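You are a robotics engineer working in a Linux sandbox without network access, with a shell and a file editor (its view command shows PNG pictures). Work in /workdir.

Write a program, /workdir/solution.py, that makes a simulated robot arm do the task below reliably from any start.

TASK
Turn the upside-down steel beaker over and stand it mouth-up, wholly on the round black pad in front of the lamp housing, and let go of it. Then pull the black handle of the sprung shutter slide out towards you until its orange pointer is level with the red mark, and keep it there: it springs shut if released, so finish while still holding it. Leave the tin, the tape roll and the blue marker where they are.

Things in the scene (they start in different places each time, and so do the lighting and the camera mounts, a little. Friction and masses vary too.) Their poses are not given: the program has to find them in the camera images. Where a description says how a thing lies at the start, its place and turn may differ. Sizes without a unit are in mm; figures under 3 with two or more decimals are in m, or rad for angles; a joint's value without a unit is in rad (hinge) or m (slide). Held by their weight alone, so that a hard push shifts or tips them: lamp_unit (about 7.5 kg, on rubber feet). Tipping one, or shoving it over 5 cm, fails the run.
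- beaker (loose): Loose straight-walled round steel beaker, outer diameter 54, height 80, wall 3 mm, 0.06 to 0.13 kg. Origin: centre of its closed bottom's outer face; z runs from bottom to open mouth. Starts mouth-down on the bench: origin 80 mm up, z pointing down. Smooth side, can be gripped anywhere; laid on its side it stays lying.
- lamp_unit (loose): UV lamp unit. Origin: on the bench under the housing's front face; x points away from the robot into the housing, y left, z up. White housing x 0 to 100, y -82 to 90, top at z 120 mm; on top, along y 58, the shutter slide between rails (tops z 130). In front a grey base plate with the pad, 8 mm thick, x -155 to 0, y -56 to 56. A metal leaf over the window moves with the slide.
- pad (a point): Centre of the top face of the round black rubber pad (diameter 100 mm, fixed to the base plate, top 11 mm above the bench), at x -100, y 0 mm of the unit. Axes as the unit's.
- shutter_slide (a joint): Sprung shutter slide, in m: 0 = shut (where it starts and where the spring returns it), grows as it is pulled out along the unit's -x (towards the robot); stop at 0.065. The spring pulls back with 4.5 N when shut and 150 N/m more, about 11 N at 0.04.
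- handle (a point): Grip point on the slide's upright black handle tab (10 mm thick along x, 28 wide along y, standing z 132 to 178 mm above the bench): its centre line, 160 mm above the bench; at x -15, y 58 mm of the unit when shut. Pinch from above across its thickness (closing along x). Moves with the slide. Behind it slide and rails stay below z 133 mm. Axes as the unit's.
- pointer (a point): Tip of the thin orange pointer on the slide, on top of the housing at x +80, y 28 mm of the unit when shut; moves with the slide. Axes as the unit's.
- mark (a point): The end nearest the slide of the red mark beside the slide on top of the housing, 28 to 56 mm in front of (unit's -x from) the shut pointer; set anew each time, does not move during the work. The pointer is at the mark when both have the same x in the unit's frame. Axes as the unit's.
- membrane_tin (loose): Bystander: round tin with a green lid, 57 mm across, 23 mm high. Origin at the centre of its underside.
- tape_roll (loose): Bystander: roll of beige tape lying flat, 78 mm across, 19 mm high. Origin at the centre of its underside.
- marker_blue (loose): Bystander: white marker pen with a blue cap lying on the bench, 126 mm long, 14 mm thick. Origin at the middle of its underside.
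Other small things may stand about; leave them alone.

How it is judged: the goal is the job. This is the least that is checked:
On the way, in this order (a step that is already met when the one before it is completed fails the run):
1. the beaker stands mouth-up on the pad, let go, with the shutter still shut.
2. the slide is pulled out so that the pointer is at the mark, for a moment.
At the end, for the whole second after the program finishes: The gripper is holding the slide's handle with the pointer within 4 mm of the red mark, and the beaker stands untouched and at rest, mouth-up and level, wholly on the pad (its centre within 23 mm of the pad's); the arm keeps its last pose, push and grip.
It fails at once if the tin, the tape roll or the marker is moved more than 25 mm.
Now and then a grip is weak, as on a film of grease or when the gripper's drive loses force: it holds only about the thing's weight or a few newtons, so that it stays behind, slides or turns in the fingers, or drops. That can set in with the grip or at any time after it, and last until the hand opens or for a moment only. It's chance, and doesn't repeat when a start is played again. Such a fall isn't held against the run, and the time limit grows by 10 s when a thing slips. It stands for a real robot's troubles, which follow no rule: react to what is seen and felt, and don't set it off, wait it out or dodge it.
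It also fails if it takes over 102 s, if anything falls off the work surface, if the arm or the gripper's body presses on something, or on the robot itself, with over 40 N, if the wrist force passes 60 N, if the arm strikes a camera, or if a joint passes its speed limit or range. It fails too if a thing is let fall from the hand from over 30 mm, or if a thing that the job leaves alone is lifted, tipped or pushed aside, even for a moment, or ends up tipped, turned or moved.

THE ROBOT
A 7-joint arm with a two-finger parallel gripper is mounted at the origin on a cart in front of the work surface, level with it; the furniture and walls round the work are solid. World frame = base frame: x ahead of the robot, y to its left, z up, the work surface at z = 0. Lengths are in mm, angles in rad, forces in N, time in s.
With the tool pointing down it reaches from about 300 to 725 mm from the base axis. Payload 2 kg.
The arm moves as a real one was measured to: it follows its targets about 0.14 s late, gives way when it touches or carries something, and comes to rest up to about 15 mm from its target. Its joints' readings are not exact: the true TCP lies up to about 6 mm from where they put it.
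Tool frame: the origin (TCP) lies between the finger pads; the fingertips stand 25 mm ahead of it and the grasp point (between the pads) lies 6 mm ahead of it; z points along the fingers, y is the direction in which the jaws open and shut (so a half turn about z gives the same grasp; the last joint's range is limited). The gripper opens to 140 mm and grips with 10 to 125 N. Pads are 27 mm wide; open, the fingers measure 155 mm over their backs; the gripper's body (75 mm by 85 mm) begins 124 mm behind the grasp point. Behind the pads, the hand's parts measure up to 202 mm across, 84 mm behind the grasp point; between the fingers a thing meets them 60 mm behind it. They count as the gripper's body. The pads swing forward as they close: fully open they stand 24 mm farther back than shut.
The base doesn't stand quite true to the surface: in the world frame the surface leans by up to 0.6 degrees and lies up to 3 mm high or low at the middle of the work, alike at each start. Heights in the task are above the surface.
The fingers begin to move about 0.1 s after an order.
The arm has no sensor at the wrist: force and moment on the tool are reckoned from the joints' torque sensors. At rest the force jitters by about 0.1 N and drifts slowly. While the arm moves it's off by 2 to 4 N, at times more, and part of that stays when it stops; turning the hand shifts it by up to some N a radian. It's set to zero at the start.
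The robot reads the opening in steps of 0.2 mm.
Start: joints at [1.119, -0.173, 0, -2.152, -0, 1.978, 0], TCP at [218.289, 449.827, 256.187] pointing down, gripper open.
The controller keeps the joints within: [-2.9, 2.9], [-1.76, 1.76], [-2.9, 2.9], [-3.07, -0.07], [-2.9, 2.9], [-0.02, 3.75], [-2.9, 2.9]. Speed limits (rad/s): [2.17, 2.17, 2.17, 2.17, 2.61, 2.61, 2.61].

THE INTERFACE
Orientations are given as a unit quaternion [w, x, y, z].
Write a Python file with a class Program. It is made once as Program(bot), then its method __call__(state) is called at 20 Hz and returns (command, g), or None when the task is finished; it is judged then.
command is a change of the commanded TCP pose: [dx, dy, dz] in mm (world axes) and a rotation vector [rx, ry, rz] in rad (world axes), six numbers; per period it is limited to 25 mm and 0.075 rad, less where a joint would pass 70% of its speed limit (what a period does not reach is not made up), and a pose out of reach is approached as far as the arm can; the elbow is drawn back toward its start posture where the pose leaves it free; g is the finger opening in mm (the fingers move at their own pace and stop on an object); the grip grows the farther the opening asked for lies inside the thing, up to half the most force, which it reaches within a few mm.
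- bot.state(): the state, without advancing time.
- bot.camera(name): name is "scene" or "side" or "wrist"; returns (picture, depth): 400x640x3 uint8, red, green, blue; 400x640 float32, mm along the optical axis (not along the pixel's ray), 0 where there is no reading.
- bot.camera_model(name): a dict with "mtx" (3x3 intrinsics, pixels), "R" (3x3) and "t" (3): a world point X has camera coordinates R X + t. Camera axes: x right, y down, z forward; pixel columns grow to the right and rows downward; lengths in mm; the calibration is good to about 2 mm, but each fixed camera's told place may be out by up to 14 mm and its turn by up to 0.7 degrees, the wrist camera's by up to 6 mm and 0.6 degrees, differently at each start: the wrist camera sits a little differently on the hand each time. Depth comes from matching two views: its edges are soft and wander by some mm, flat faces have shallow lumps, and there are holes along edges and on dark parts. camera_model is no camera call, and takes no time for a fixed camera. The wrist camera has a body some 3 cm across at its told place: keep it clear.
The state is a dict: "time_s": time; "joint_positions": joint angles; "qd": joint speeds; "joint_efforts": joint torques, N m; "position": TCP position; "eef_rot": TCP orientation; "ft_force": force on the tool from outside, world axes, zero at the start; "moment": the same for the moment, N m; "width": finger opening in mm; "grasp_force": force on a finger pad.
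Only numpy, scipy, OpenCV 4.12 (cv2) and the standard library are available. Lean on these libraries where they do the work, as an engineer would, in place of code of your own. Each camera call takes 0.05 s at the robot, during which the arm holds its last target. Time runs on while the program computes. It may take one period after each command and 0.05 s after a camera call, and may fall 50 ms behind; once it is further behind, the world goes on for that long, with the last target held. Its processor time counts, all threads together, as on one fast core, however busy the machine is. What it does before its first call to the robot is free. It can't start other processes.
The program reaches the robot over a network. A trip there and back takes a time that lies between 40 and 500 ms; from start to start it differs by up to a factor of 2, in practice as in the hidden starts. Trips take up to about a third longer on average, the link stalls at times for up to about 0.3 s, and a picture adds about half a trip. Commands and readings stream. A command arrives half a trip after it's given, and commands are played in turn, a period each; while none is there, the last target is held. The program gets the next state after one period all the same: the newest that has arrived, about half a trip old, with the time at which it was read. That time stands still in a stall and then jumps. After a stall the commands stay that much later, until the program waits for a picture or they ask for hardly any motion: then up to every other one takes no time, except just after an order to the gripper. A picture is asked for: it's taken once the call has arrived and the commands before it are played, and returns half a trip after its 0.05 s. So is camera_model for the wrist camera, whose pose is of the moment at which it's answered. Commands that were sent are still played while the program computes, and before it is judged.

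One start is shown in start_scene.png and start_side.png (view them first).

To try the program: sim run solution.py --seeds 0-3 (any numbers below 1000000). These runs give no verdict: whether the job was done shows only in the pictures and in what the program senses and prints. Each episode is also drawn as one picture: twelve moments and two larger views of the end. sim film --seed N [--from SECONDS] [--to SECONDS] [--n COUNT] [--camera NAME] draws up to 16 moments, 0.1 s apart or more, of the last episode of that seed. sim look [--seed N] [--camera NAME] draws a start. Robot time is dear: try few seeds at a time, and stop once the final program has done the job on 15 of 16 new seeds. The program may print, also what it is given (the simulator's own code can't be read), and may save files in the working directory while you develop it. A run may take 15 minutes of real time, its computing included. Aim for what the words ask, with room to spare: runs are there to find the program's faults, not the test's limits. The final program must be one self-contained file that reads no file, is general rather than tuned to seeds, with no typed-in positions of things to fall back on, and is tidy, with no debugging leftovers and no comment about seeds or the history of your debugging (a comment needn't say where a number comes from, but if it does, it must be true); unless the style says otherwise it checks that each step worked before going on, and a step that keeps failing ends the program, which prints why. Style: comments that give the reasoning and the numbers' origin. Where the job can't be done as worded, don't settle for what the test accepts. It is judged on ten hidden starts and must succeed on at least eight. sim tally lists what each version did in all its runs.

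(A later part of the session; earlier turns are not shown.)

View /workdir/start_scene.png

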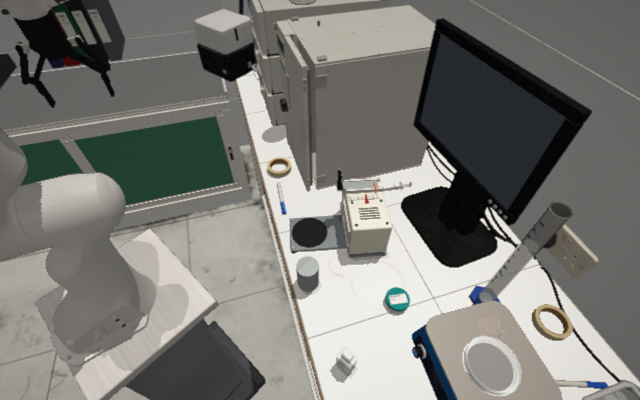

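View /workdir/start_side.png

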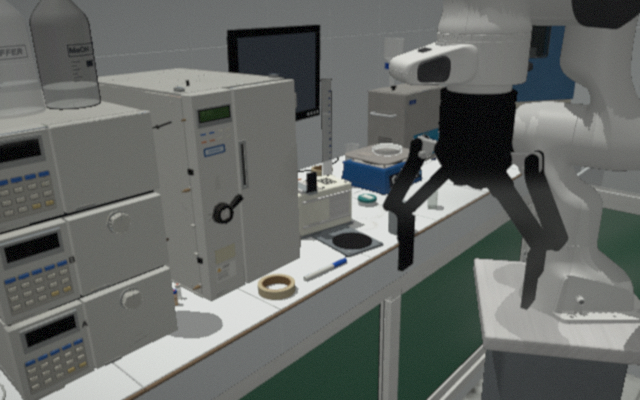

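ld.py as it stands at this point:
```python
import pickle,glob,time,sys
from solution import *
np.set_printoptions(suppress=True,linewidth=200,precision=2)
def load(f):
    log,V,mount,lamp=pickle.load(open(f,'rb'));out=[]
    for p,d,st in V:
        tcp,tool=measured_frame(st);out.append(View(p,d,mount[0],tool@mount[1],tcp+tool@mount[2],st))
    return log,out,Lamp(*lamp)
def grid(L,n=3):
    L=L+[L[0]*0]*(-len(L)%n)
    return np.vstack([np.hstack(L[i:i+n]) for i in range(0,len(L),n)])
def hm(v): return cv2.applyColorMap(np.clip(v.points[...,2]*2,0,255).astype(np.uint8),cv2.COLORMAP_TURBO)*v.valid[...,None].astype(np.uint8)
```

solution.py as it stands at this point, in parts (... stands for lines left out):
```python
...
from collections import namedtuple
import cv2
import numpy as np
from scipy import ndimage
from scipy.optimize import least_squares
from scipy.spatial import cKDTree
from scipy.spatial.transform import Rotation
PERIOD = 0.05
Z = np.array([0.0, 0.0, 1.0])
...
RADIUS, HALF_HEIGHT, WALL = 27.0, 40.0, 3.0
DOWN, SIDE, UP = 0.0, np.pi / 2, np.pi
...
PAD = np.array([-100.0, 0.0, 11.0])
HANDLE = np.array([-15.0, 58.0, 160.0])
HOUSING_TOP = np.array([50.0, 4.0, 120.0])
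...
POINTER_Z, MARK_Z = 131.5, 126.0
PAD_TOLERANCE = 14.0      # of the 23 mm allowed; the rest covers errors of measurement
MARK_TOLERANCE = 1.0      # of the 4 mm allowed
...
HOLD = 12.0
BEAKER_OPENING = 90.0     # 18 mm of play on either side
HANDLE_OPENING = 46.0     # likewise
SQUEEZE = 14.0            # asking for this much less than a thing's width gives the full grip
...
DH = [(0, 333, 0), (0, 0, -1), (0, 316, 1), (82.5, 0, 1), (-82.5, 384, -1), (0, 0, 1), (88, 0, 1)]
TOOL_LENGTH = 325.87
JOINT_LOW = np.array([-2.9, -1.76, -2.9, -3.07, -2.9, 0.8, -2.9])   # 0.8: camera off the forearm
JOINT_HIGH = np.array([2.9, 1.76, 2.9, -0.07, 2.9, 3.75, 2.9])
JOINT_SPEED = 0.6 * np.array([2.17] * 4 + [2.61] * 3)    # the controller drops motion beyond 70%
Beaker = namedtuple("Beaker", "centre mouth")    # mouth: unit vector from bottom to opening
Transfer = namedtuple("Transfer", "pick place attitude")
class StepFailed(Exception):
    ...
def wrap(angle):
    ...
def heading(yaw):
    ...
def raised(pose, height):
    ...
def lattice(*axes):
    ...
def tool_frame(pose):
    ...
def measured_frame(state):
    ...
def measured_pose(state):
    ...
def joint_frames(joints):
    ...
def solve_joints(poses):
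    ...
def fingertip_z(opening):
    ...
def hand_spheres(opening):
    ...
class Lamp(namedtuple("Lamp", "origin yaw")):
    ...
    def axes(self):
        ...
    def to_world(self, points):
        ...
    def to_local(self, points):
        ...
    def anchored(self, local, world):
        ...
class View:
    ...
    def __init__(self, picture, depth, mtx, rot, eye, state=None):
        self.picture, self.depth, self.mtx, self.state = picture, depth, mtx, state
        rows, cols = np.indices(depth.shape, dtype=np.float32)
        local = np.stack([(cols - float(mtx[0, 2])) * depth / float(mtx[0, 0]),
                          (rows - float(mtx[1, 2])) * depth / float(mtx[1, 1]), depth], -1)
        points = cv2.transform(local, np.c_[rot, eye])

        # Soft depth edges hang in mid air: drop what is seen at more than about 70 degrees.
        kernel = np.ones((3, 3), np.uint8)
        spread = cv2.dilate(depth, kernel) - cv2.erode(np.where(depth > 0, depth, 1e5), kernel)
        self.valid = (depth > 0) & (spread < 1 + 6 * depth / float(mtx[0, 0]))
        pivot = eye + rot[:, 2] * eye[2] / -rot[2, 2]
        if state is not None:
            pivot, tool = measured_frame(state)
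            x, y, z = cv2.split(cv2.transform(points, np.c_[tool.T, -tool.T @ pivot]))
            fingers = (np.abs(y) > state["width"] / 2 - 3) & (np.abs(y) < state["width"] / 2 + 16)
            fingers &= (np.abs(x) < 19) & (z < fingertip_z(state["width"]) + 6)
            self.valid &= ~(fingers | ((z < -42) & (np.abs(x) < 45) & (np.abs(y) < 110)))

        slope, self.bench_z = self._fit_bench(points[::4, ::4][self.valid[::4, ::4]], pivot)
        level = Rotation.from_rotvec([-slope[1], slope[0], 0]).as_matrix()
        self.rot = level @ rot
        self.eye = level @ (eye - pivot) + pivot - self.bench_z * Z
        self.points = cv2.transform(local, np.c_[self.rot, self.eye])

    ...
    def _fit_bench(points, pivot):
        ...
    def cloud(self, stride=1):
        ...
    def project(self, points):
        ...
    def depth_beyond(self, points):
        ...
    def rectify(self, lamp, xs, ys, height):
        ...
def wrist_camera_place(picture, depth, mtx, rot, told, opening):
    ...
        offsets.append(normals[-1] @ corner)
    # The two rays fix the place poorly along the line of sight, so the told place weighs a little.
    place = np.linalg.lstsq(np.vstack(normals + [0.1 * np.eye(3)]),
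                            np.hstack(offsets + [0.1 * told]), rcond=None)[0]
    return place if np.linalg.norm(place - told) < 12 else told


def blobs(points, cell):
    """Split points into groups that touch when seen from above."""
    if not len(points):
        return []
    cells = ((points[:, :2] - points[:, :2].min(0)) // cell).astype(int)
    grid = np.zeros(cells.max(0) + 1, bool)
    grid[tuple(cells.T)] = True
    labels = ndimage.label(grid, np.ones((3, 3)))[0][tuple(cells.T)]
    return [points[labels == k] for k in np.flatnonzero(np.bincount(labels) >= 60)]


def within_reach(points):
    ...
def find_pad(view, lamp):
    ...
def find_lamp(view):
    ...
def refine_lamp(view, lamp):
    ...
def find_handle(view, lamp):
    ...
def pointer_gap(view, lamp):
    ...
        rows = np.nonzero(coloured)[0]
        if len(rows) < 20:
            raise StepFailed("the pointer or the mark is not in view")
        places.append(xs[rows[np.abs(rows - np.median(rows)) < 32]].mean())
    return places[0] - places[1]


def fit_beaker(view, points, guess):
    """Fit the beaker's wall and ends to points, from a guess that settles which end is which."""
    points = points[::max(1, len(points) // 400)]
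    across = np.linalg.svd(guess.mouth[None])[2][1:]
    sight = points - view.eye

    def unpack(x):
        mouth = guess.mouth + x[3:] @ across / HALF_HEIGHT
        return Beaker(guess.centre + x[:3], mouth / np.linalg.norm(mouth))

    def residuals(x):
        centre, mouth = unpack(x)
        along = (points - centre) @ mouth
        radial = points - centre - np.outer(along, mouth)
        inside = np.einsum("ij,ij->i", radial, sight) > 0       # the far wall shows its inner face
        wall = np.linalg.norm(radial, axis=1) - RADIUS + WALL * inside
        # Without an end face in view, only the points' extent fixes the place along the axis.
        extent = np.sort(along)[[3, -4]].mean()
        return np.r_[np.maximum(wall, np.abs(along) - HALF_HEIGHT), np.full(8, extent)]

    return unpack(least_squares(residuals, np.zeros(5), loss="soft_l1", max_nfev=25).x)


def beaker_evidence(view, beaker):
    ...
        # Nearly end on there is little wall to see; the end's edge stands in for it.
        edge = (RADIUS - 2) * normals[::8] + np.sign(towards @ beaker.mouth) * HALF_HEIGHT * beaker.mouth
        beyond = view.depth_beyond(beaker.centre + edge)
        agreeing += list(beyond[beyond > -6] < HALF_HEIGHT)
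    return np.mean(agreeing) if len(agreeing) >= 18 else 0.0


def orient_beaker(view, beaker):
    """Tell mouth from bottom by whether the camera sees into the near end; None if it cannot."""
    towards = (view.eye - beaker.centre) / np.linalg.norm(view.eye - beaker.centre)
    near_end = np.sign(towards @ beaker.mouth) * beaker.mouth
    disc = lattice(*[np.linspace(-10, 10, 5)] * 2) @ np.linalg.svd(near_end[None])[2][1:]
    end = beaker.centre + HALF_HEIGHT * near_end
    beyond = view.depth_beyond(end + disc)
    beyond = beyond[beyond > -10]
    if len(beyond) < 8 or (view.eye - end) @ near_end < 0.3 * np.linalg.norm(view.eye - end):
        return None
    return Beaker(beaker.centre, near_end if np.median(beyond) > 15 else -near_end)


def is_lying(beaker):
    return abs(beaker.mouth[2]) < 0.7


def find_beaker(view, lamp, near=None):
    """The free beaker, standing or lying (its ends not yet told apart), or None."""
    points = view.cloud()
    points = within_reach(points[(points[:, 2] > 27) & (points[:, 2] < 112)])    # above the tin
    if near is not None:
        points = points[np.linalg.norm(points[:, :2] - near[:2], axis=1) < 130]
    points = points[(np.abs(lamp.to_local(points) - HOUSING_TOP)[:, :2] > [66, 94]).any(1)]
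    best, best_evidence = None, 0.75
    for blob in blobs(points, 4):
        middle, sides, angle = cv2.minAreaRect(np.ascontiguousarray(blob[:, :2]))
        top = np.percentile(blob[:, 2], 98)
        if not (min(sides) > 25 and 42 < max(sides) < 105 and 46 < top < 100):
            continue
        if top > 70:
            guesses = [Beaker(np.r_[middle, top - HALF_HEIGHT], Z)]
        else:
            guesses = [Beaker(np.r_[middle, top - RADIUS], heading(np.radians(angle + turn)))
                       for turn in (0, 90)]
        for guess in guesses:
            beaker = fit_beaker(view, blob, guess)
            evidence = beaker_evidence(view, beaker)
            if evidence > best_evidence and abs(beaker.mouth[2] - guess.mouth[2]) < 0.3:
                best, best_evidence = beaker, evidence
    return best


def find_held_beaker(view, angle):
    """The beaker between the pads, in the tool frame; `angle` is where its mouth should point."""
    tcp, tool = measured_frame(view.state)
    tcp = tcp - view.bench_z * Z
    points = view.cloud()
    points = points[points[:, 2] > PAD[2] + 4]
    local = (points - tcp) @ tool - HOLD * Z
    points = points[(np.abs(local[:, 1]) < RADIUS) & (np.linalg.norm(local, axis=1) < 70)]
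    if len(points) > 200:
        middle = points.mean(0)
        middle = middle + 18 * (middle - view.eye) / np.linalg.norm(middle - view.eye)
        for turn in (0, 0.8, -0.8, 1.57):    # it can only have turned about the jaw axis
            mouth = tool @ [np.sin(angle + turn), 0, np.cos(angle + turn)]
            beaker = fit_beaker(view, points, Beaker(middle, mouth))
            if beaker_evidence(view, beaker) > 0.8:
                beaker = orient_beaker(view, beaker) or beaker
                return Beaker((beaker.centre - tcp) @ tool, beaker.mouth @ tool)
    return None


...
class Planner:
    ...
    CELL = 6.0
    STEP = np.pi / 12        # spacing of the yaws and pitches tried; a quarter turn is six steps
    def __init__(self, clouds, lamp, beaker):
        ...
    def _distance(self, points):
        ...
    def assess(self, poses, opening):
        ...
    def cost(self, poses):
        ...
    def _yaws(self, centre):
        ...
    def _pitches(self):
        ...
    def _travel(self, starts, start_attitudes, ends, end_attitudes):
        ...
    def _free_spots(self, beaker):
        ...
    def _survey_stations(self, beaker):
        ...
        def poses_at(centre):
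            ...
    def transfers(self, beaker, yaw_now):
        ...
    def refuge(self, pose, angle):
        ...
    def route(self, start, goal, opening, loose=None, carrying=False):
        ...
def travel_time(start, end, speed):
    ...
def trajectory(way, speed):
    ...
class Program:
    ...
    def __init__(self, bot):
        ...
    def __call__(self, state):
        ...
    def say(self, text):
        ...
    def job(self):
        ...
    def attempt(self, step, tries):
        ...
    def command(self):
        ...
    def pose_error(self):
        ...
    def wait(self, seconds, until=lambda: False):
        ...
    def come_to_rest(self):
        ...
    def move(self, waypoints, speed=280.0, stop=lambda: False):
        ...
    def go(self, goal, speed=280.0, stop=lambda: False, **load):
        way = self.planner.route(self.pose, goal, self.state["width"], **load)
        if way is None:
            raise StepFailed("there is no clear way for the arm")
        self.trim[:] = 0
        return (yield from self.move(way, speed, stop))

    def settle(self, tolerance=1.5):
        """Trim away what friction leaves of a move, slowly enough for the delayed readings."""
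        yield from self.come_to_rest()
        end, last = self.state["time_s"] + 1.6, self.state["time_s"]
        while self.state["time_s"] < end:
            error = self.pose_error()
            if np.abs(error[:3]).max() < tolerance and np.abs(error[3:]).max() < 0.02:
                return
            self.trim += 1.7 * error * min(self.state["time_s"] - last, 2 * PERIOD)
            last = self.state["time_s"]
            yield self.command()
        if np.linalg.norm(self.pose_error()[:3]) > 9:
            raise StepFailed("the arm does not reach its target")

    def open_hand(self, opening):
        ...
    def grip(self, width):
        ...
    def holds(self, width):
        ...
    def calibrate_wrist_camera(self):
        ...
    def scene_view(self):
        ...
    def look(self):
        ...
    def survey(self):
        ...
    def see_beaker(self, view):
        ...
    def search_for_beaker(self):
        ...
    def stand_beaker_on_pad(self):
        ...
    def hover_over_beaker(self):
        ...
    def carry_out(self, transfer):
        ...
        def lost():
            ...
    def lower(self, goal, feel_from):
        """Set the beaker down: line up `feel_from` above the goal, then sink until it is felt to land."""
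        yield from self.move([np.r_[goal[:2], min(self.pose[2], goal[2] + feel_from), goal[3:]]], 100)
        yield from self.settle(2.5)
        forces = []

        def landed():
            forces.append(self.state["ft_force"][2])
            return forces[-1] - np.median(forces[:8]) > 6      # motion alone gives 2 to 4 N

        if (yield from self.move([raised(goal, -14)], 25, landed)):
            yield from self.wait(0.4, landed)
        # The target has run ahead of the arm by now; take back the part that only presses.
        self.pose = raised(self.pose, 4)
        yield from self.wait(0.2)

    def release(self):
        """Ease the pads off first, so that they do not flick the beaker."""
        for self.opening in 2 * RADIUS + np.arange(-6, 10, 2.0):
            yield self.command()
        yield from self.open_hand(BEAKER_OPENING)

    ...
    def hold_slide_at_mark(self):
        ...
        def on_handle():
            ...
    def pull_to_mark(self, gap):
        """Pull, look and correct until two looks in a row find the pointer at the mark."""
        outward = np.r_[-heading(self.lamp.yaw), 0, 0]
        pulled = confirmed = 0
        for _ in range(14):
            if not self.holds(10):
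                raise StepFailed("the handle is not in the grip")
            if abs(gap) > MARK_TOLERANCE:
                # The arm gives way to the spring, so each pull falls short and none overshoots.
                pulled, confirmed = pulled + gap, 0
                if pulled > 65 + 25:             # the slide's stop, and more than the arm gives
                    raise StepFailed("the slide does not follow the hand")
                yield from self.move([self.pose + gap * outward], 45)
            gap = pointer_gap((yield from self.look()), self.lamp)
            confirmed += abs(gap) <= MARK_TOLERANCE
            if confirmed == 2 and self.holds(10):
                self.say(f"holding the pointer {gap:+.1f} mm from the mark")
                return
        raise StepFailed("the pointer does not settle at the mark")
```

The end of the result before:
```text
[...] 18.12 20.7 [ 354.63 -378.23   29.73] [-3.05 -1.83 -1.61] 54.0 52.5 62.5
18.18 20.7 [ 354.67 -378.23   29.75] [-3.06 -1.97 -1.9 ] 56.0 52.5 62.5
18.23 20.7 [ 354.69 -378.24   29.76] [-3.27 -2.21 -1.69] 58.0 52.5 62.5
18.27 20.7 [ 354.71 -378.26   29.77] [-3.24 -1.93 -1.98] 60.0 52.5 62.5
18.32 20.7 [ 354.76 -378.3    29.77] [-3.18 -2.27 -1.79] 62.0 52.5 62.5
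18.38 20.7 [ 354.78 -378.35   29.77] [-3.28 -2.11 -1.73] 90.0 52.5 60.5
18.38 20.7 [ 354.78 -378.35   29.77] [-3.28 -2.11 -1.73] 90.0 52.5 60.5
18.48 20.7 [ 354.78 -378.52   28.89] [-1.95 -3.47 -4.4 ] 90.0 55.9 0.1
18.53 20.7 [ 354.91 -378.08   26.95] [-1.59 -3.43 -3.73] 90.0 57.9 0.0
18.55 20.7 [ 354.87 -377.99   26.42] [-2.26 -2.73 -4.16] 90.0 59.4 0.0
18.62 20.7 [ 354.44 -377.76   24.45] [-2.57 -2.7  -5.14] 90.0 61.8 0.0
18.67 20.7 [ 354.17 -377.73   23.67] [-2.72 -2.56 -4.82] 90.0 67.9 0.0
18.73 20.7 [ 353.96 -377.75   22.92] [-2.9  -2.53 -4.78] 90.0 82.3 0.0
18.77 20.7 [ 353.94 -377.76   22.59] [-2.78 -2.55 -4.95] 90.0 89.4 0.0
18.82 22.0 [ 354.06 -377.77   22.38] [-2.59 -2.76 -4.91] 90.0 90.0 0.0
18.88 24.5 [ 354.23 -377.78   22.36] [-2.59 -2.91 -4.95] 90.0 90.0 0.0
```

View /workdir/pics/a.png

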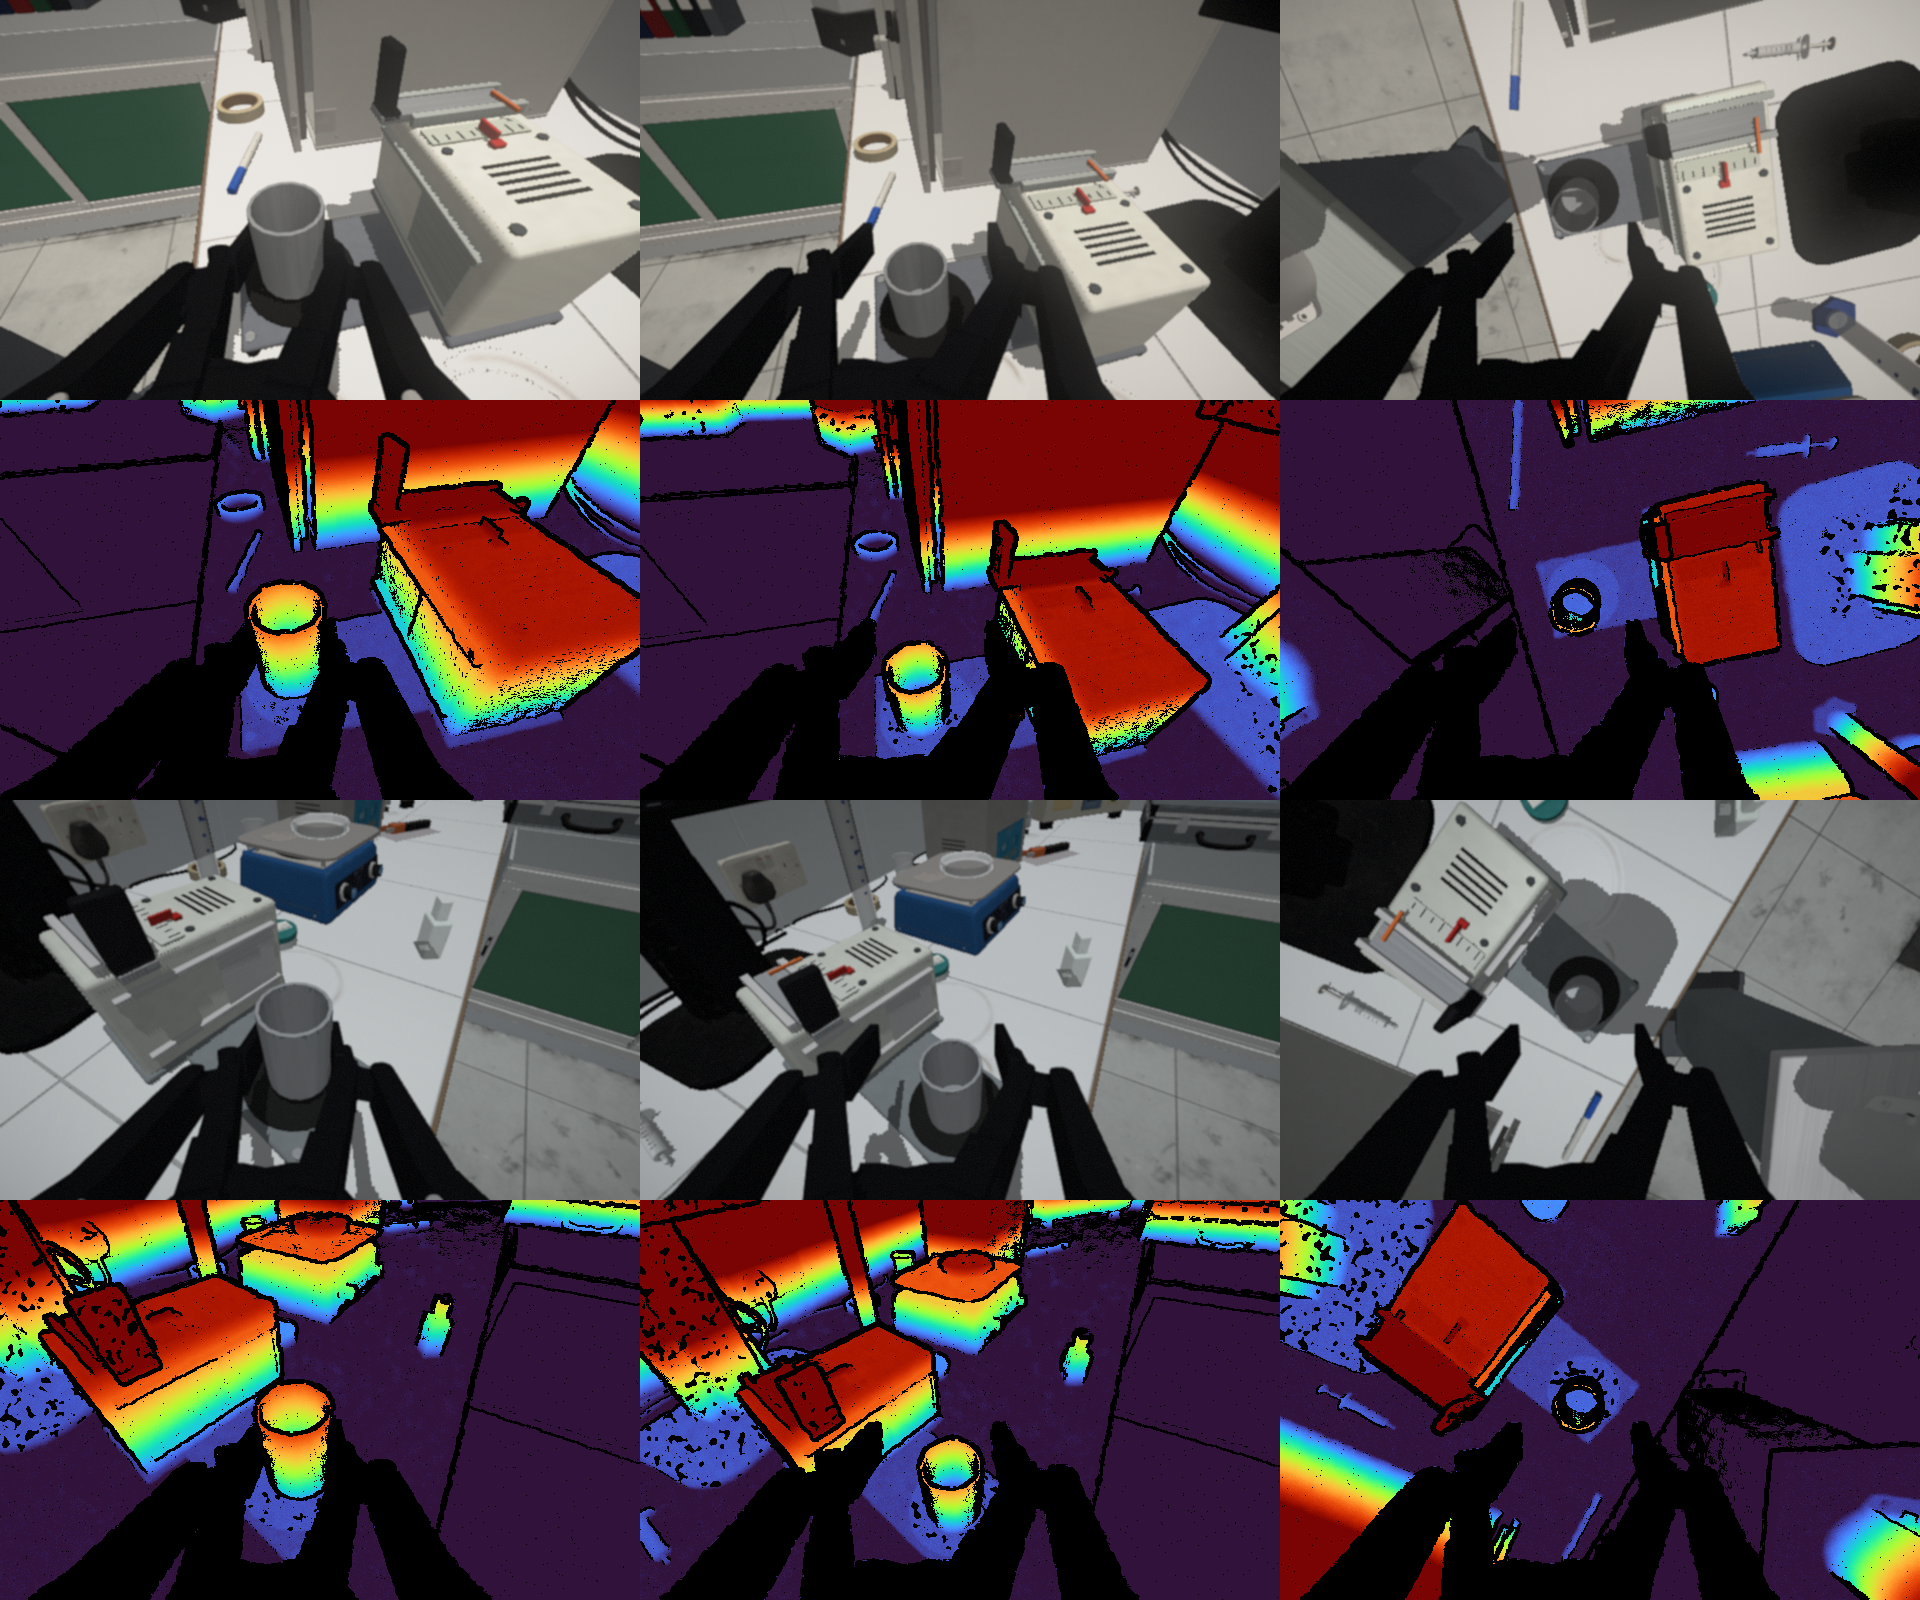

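```bash
cd /workdir; cat > ed.py <<'E'
s=open('solution.py').read()
def rep(a,b):
    global s
    assert s.count(a)==1,(s.count(a),a); s=s.replace(a,b)
def between(a,b,new):
    global s
    i=s.index(a);j=s.index(b,i) if b else len(s); s=s[:i]+new+s[j:]
def save(): open('solution.py','w').write(s)
E
python3 - <<'E'
from ed import *
between('def fit_beaker','def orient_beaker','''def outside_beaker(points, beaker):
    """How far each point lies outside the beaker, taken as a solid cylinder."""
    along = (points - beaker.centre) @ beaker.mouth
    radial = np.linalg.norm(points - beaker.centre - np.outer(along, beaker.mouth), axis=1)
    return np.maximum(radial - RADIUS, np.abs(along) - HALF_HEIGHT)


def cross_axes(direction):
    """Two unit vectors square to a direction and to each other."""
    return np.linalg.svd(direction[None])[2][1:]


def fit_beaker(view, points, guess, whole_length=True):
    """Fit the beaker's wall and ends to points; which end is which stays as guessed.

    Without an end face in view, its place along its axis comes from the extent of the points if
    they cover its whole length, and otherwise from the guess.
    """
    points = points[::max(1, len(points) // 400)]
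    across = cross_axes(guess.mouth)
    sight = points - view.eye

    def unpack(x):
        mouth = guess.mouth + x[3:] @ across / HALF_HEIGHT
        return Beaker(guess.centre + x[:3], mouth / np.linalg.norm(mouth))

    def residuals(x):
        centre, mouth = unpack(x)
        along = (points - centre) @ mouth
        radial = points - centre - np.outer(along, mouth)
        inside = np.einsum("ij,ij->i", radial, sight) > 0       # the far wall shows its inner face
        wall = np.linalg.norm(radial, axis=1) - RADIUS + WALL * inside
        lengthwise = np.sort(along)[[3, -4]].mean() if whole_length else x[:3] @ mouth
        return np.r_[np.maximum(wall, np.abs(along) - HALF_HEIGHT), np.full(8, lengthwise), 0.1 * x]

    return unpack(least_squares(residuals, np.zeros(5), loss="soft_l1", max_nfev=25).x)


def beaker_evidence(view, points, beaker):
    """From 0 to 1: how well the points lie on this beaker, and the depth fills its silhouette."""
    turn, along = lattice(np.linspace(0, 2 * np.pi, 24), [3 - HALF_HEIGHT, HALF_HEIGHT - 3]).T
    rims = (RADIUS - 3) * np.c_[np.cos(turn), np.sin(turn)] @ cross_axes(beaker.mouth)
    cols, rows, depth = view.project(beaker.centre + rims + np.outer(along, beaker.mouth))
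    silhouette = np.zeros(view.depth.shape, np.uint8)
    cv2.fillConvexPoly(silhouette, cv2.convexHull(np.c_[cols, rows].round().astype(np.int32)), 1)
    covered = (silhouette > 0) & (view.depth > 0)
    filled = outside_beaker(view.points[covered], beaker) < 4
    seen_through = ~filled & (view.depth[covered] > depth.mean())      # nearer things only hide it
    if filled.sum() <= 0.4 * silhouette.sum():
        return 0.0
    return min(filled.sum() / (filled.sum() + seen_through.sum()),
               np.mean(np.abs(outside_beaker(points, beaker) + WALL / 2) < 4.5))


''')
rep("np.linalg.svd(near_end[None])[2][1:]","cross_axes(near_end)")
between('def find_beaker','def find_held_beaker','''def beaker_guesses(points):
    """Patches of the size and height of the beaker's top, whether on the bench or on the pad."""
    for low, high in ((68, 105), (38, 80)):      # standing it is 80 to 91 high, lying 54 to 65
        for blob in blobs(points[(points[:, 2] > low) & (points[:, 2] < high)], 5, 25):
            top = np.percentile(blob[:, 2], 90)
            crest = np.ascontiguousarray(blob[blob[:, 2] > top - 8, :2])
            middle, sides, angle = cv2.minAreaRect(crest)
            if 75 < top < 96 and min(sides) > 35 and max(sides) < 75:
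                yield Beaker(np.r_[middle, top - HALF_HEIGHT], Z)
            elif 48 < top < 70 and min(sides) < 62 and 55 < max(sides) < 105:
                angle += 90 * (sides[1] > sides[0])
                yield Beaker(np.r_[middle, top - RADIUS], heading(np.radians(angle)))


def find_beaker(view, lamp, near=None):
    """The free beaker, standing or lying (its ends not yet told apart), or None."""
    # Soft edges are kept for the guesses: seen from above, the thin rim is nothing else.
    band = (view.depth > 0) & ~view.hand & (view.points[..., 2] > 27) & (view.points[..., 2] < 105)
    points, sharp = view.points[band], view.valid[band]
    keep = (np.abs(lamp.to_local(points) - HOUSING_TOP)[:, :2] > [66, 92]).any(1)
    if near is not None:
        keep &= np.linalg.norm(points[:, :2] - near[:2], axis=1) < 130
    surface = points[keep & sharp]
    best, best_evidence = None, 0.8
    for guess in beaker_guesses(within_reach(points[keep])):
        own = surface[outside_beaker(surface, guess) < 9]
        if len(own) >= 40:
            beaker = fit_beaker(view, own, guess, is_lying(guess))
            evidence = beaker_evidence(view, own, beaker)
            if evidence > best_evidence and beaker.mouth @ guess.mouth > 0.9:
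                best, best_evidence = beaker, evidence
    return best


''')
rep("beaker_evidence(view, beaker) > 0.8","beaker_evidence(view, points, beaker) > 0.8")
rep('''def blobs(points, cell):
    """Split points into groups that touch when seen from above."""''','''def blobs(points, cell, fewest=60):
    """Split points into groups that touch when seen from above, on a grid of the given cell."""''')
rep(">= 60)]",">= fewest)]")
rep("        pivot = eye + rot[:, 2] * eye[2] / -rot[2, 2]\n","        self.hand = np.zeros_like(self.valid)\n        pivot = eye + rot[:, 2] * eye[2] / -rot[2, 2]\n")
rep("self.valid &= ~(fingers | ((z < -42) & (np.abs(x) < 45) & (np.abs(y) < 110)))","""hand = (depth > 0) & (fingers | ((z < -42) & (np.abs(x) < 45) & (np.abs(y) < 110)))
            self.hand = cv2.dilate(hand.astype(np.uint8), kernel, iterations=2) > 0
            self.valid &= ~self.hand""")
between('        forces = []\n','    def release','''        forces = []

        def landed():
            forces.append(self.state["ft_force"][2])
            return forces[-1] - np.median(forces[:8]) > 5      # motion alone gives 2 to 4 N

        # Aiming 10 mm too low presses with only some 5 N: the arm was measured at 0.5 N/mm.
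        if (yield from self.move([raised(goal, -10)], 25, landed)):
            yield from self.wait(0.3, landed)
        # Take the pressure off, or the hand would sink as soon as it lets go.
        self.pose = raised(self.pose, max(0, -self.pose_error()[2] - 2))
        yield self.command()

''')
rep("def settle(self, tolerance=1.5)","def settle(self, tolerance=2.0)")
rep("pulled > 65 + 25:","pulled > 65 + 40:")
save()
E
cat > off2.py <<'E'
from ld import *
import solution
be=solution.beaker_evidence
def b2(v,p,b):
    e=be(v,p,b);print('      ev',round(e,2),len(p),b.centre,b.mouth);return e
solution.beaker_evidence=b2
def sv(v): m=v[2];return View(v[0],v[1],m['mtx'],m['R'].T,-m['R'].T@m['t'])
for f in sorted(glob.glob('data/p0*')):
    d=pickle.load(open(f,'rb'));s=sv(d['scene']);l=find_lamp(s);b=find_beaker(s,l);print(b and orient_beaker(s,b))
for f in sorted(glob.glob('data/r_*')):
    log,V,L=load(f)
    for i,v in enumerate(V[:8]):
        if v.state['width']>80: b=find_beaker(v,L);print(i,b and orient_beaker(v,b))
        else:
            for a in (0,1,2): print(i,'held',find_held_beaker(v,a))
E
python3 off2.py
```

```text
      ev 0.98 425 [ 348.64 -360.06   39.74] [-0.04  0.01  1.  ]
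      ev 0.98 425 [ 348.69 -360.12   39.68] [-0.03  0.01  1.  ]
Beaker(centre=array([ 348.64, -360.06,   39.74]), mouth=array([ 0.04, -0.01, -1.  ]))
      ev 0.98 361 [ 362.04 -287.85   40.49] [ 0.03 -0.01  1.  ]
      ev 0.98 361 [ 362.01 -287.85   40.36] [ 0.03 -0.01  1.  ]
Beaker(centre=array([ 362.01, -287.85,   40.36]), mouth=array([-0.03,  0.01, -1.  ]))
      ev 0.99 410 [ 390.31 -386.09   39.65] [ 0.02 -0.04  1.  ]
      ev 0.99 410 [ 390.28 -386.08   39.58] [ 0.02 -0.04  1.  ]
Beaker(centre=array([ 390.31, -386.09,   39.65]), mouth=array([-0.02,  0.04, -1.  ]))
      ev 0.99 381 [ 380.46 -341.45   39.63] [-0.   -0.01  1.  ]
      ev 0.99 381 [ 380.45 -341.46   39.56] [-0.   -0.01  1.  ]
Beaker(centre=array([ 380.46, -341.45,   39.63]), mouth=array([ 0.  ,  0.01, -1.  ]))
      ev 1.0 378 [ 398.37 -360.59   40.32] [0.01 0.02 1.  ]
      ev 0.99 378 [ 398.37 -360.62   40.22] [0.01 0.02 1.  ]
Beaker(centre=array([ 398.37, -360.59,   40.32]), mouth=array([-0.01, -0.02, -1.  ]))
      ev 0.99 445 [ 367.73 -354.05   39.12] [-0.01  0.06  1.  ]
      ev 0.99 445 [ 367.73 -354.06   39.09] [-0.01  0.06  1.  ]
Beaker(centre=array([ 367.73, -354.05,   39.12]), mouth=array([ 0.01, -0.06, -1.  ]))
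      ev 1.0 1625 [ 336.96 -363.24   40.14] [-0.01 -0.01  1.  ]
      ev 1.0 1625 [ 337.25 -363.3    40.1 ] [-0.01 -0.01  1.  ]
0 Beaker(centre=array([ 336.96, -363.24,   40.14]), mouth=array([ 0.01,  0.01, -1.  ]))
      ev 1.0 3942 [ 333.34 -366.81   40.31] [-0.    0.01  1.  ]
      ev 0.77 99 [ 235.34 -492.98   30.05] [ 0.4   0.22 -0.89]
      ev 1.0 3942 [ 333.34 -366.8    40.24] [-0.  0.  1.]
1 Beaker(centre=array([ 333.34, -366.81,   40.31]), mouth=array([ 0.  , -0.01, -1.  ]))
      ev 1.0 6144 [ 384.01 -362.07   58.2 ] [-0.3   0.96 -0.01]
2 held Beaker(centre=array([-0.72,  0.64, 13.64]), mouth=array([-0.71,  0.01,  0.71]))
      ev 0.66 6144 [ 385.62 -365.47   43.92] [-0.05 -0.05 -1.  ]
      ev 1.0 6144 [ 384.01 -362.07   58.21] [ 0.3  -0.96  0.01]
2 held Beaker(centre=array([-0.73,  0.64, 13.64]), mouth=array([ 0.71, -0.01, -0.71]))
      ev 1.0 6144 [ 384.02 -362.12   58.2 ] [ 0.29 -0.96  0.01]
2 held Beaker(centre=array([-0.69,  0.64, 13.6 ]), mouth=array([ 0.71, -0.01, -0.71]))
      ev 1.0 3815 [ 386.02 -359.95   26.39] [-0.3   0.95 -0.01]
3 None
      ev 1.0 2975 [ 383.75 -361.35   26.45] [-0.3   0.95 -0.01]
4 Beaker(centre=array([ 383.75, -361.35,   26.45]), mouth=array([-0.3 ,  0.95, -0.01]))
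      ev 1.0 5607 [ 430.45 -225.99   61.51] [-0.04 -0.01 -1.  ]
5 held Beaker(centre=array([-0.91,  0.54, 13.43]), mouth=array([-0.87, -0.01, -0.49]))
      ev 1.0 5607 [ 430.45 -225.99   61.5 ] [-0.04 -0.01 -1.  ]
5 held Beaker(centre=array([-0.91,  0.53, 13.43]), mouth=array([-0.87, -0.01, -0.49]))
      ev 1.0 5607 [ 430.45 -225.99   61.5 ] [-0.04 -0.01 -1.  ]
5 held Beaker(centre=array([-0.91,  0.53, 13.43]), mouth=array([-0.87, -0.01, -0.49]))
      ev 1.0 3168 [ 429.32 -225.26   50.7 ] [ 0.01 -0.    1.  ]
      ev 1.0 2670 [ 429.29 -225.26   44.  ] [ 0.01 -0.    1.  ]
6 Beaker(centre=array([ 429.32, -225.26,   50.7 ]), mouth=array([ 0.01, -0.  ,  1.  ]))
      ev 1.0 147 [ 426.92 -227.24   50.02] [-0.03 -0.01  1.  ]
      ev 0.88 59 [ 427.68 -228.05   39.61] [-0.03  0.04  1.  ]
7 Beaker(centre=array([ 426.92, -227.24,   50.02]), mouth=array([-0.03, -0.01,  1.  ]))
      ev 1.0 1255 [ 383.15 -340.18   39.89] [-0.01 -0.    1.  ]
      ev 1.0 1255 [ 383.15 -340.18   39.87] [-0.01 -0.    1.  ]
0 Beaker(centre=array([ 383.15, -340.18,   39.89]), mouth=array([ 0.01,  0.  , -1.  ]))
      ev 1.0 3703 [ 384.33 -338.08   39.78] [-0.  0.  1.]
      ev 1.0 3703 [ 384.33 -338.08   39.76] [-0.  0.  1.]
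1 Beaker(centre=array([ 384.33, -338.08,   39.78]), mouth=array([ 0., -0., -1.]))
      ev 1.0 6697 [ 348.77 -378.62   64.57] [-0.29 -0.96 -0.02]
2 held Beaker(centre=array([-1.71,  0.09, 14.26]), mouth=array([-0.5 ,  0.01,  0.87]))
      ev 0.71 6697 [ 354.83 -364.85   50.54] [ 0.09  0.07 -0.99]
      ev 1.0 6697 [ 348.77 -378.62   64.57] [0.29 0.96 0.02]
2 held Beaker(centre=array([-1.71,  0.09, 14.26]), mouth=array([-0.5 ,  0.01,  0.87]))
      ev 1.0 6697 [ 348.77 -378.62   64.57] [0.29 0.96 0.02]
2 held Beaker(centre=array([-1.71,  0.09, 14.26]), mouth=array([-0.5 ,  0.01,  0.87]))
      ev 1.0 4358 [ 355.64 -380.76   26.02] [0.28 0.96 0.  ]
3 Beaker(centre=array([ 355.64, -380.76,   26.02]), mouth=array([-0.28, -0.96, -0.  ]))
      ev 1.0 3068 [ 358.5  -379.01   26.2 ] [0.29 0.96 0.01]
4 Beaker(centre=array([ 358.5 , -379.01,   26.2 ]), mouth=array([-0.29, -0.96, -0.01]))
      ev 1.0 5632 [ 430.72 -276.33   68.43] [-0.02  0.02 -1.  ]
5 held Beaker(centre=array([-1.51,  0.12, 13.52]), mouth=array([-0.87,  0.  , -0.49]))
      ev 1.0 5632 [ 430.72 -276.33   68.42] [-0.02  0.02 -1.  ]
5 held Beaker(centre=array([-1.5 ,  0.12, 13.52]), mouth=array([-0.87,  0.  , -0.49]))
      ev 1.0 5632 [ 430.72 -276.33   68.42] [-0.02  0.02 -1.  ]
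5 held Beaker(centre=array([-1.5 ,  0.12, 13.53]), mouth=array([-0.87,  0.  , -0.49]))
      ev 1.0 3010 [ 435.69 -276.36   50.03] [-0.01  0.    1.  ]
      ev 1.0 2597 [ 435.71 -276.31   44.07] [-0.01  0.    1.  ]
6 Beaker(centre=array([ 435.69, -276.36,   50.03]), mouth=array([-0.01,  0.  ,  1.  ]))
      ev 1.0 107 [ 437.62 -272.38   49.4 ] [0.01 0.   1.  ]
7 Beaker(centre=array([ 437.62, -272.38,   49.4 ]), mouth=array([0.01, 0.  , 1.  ]))
```

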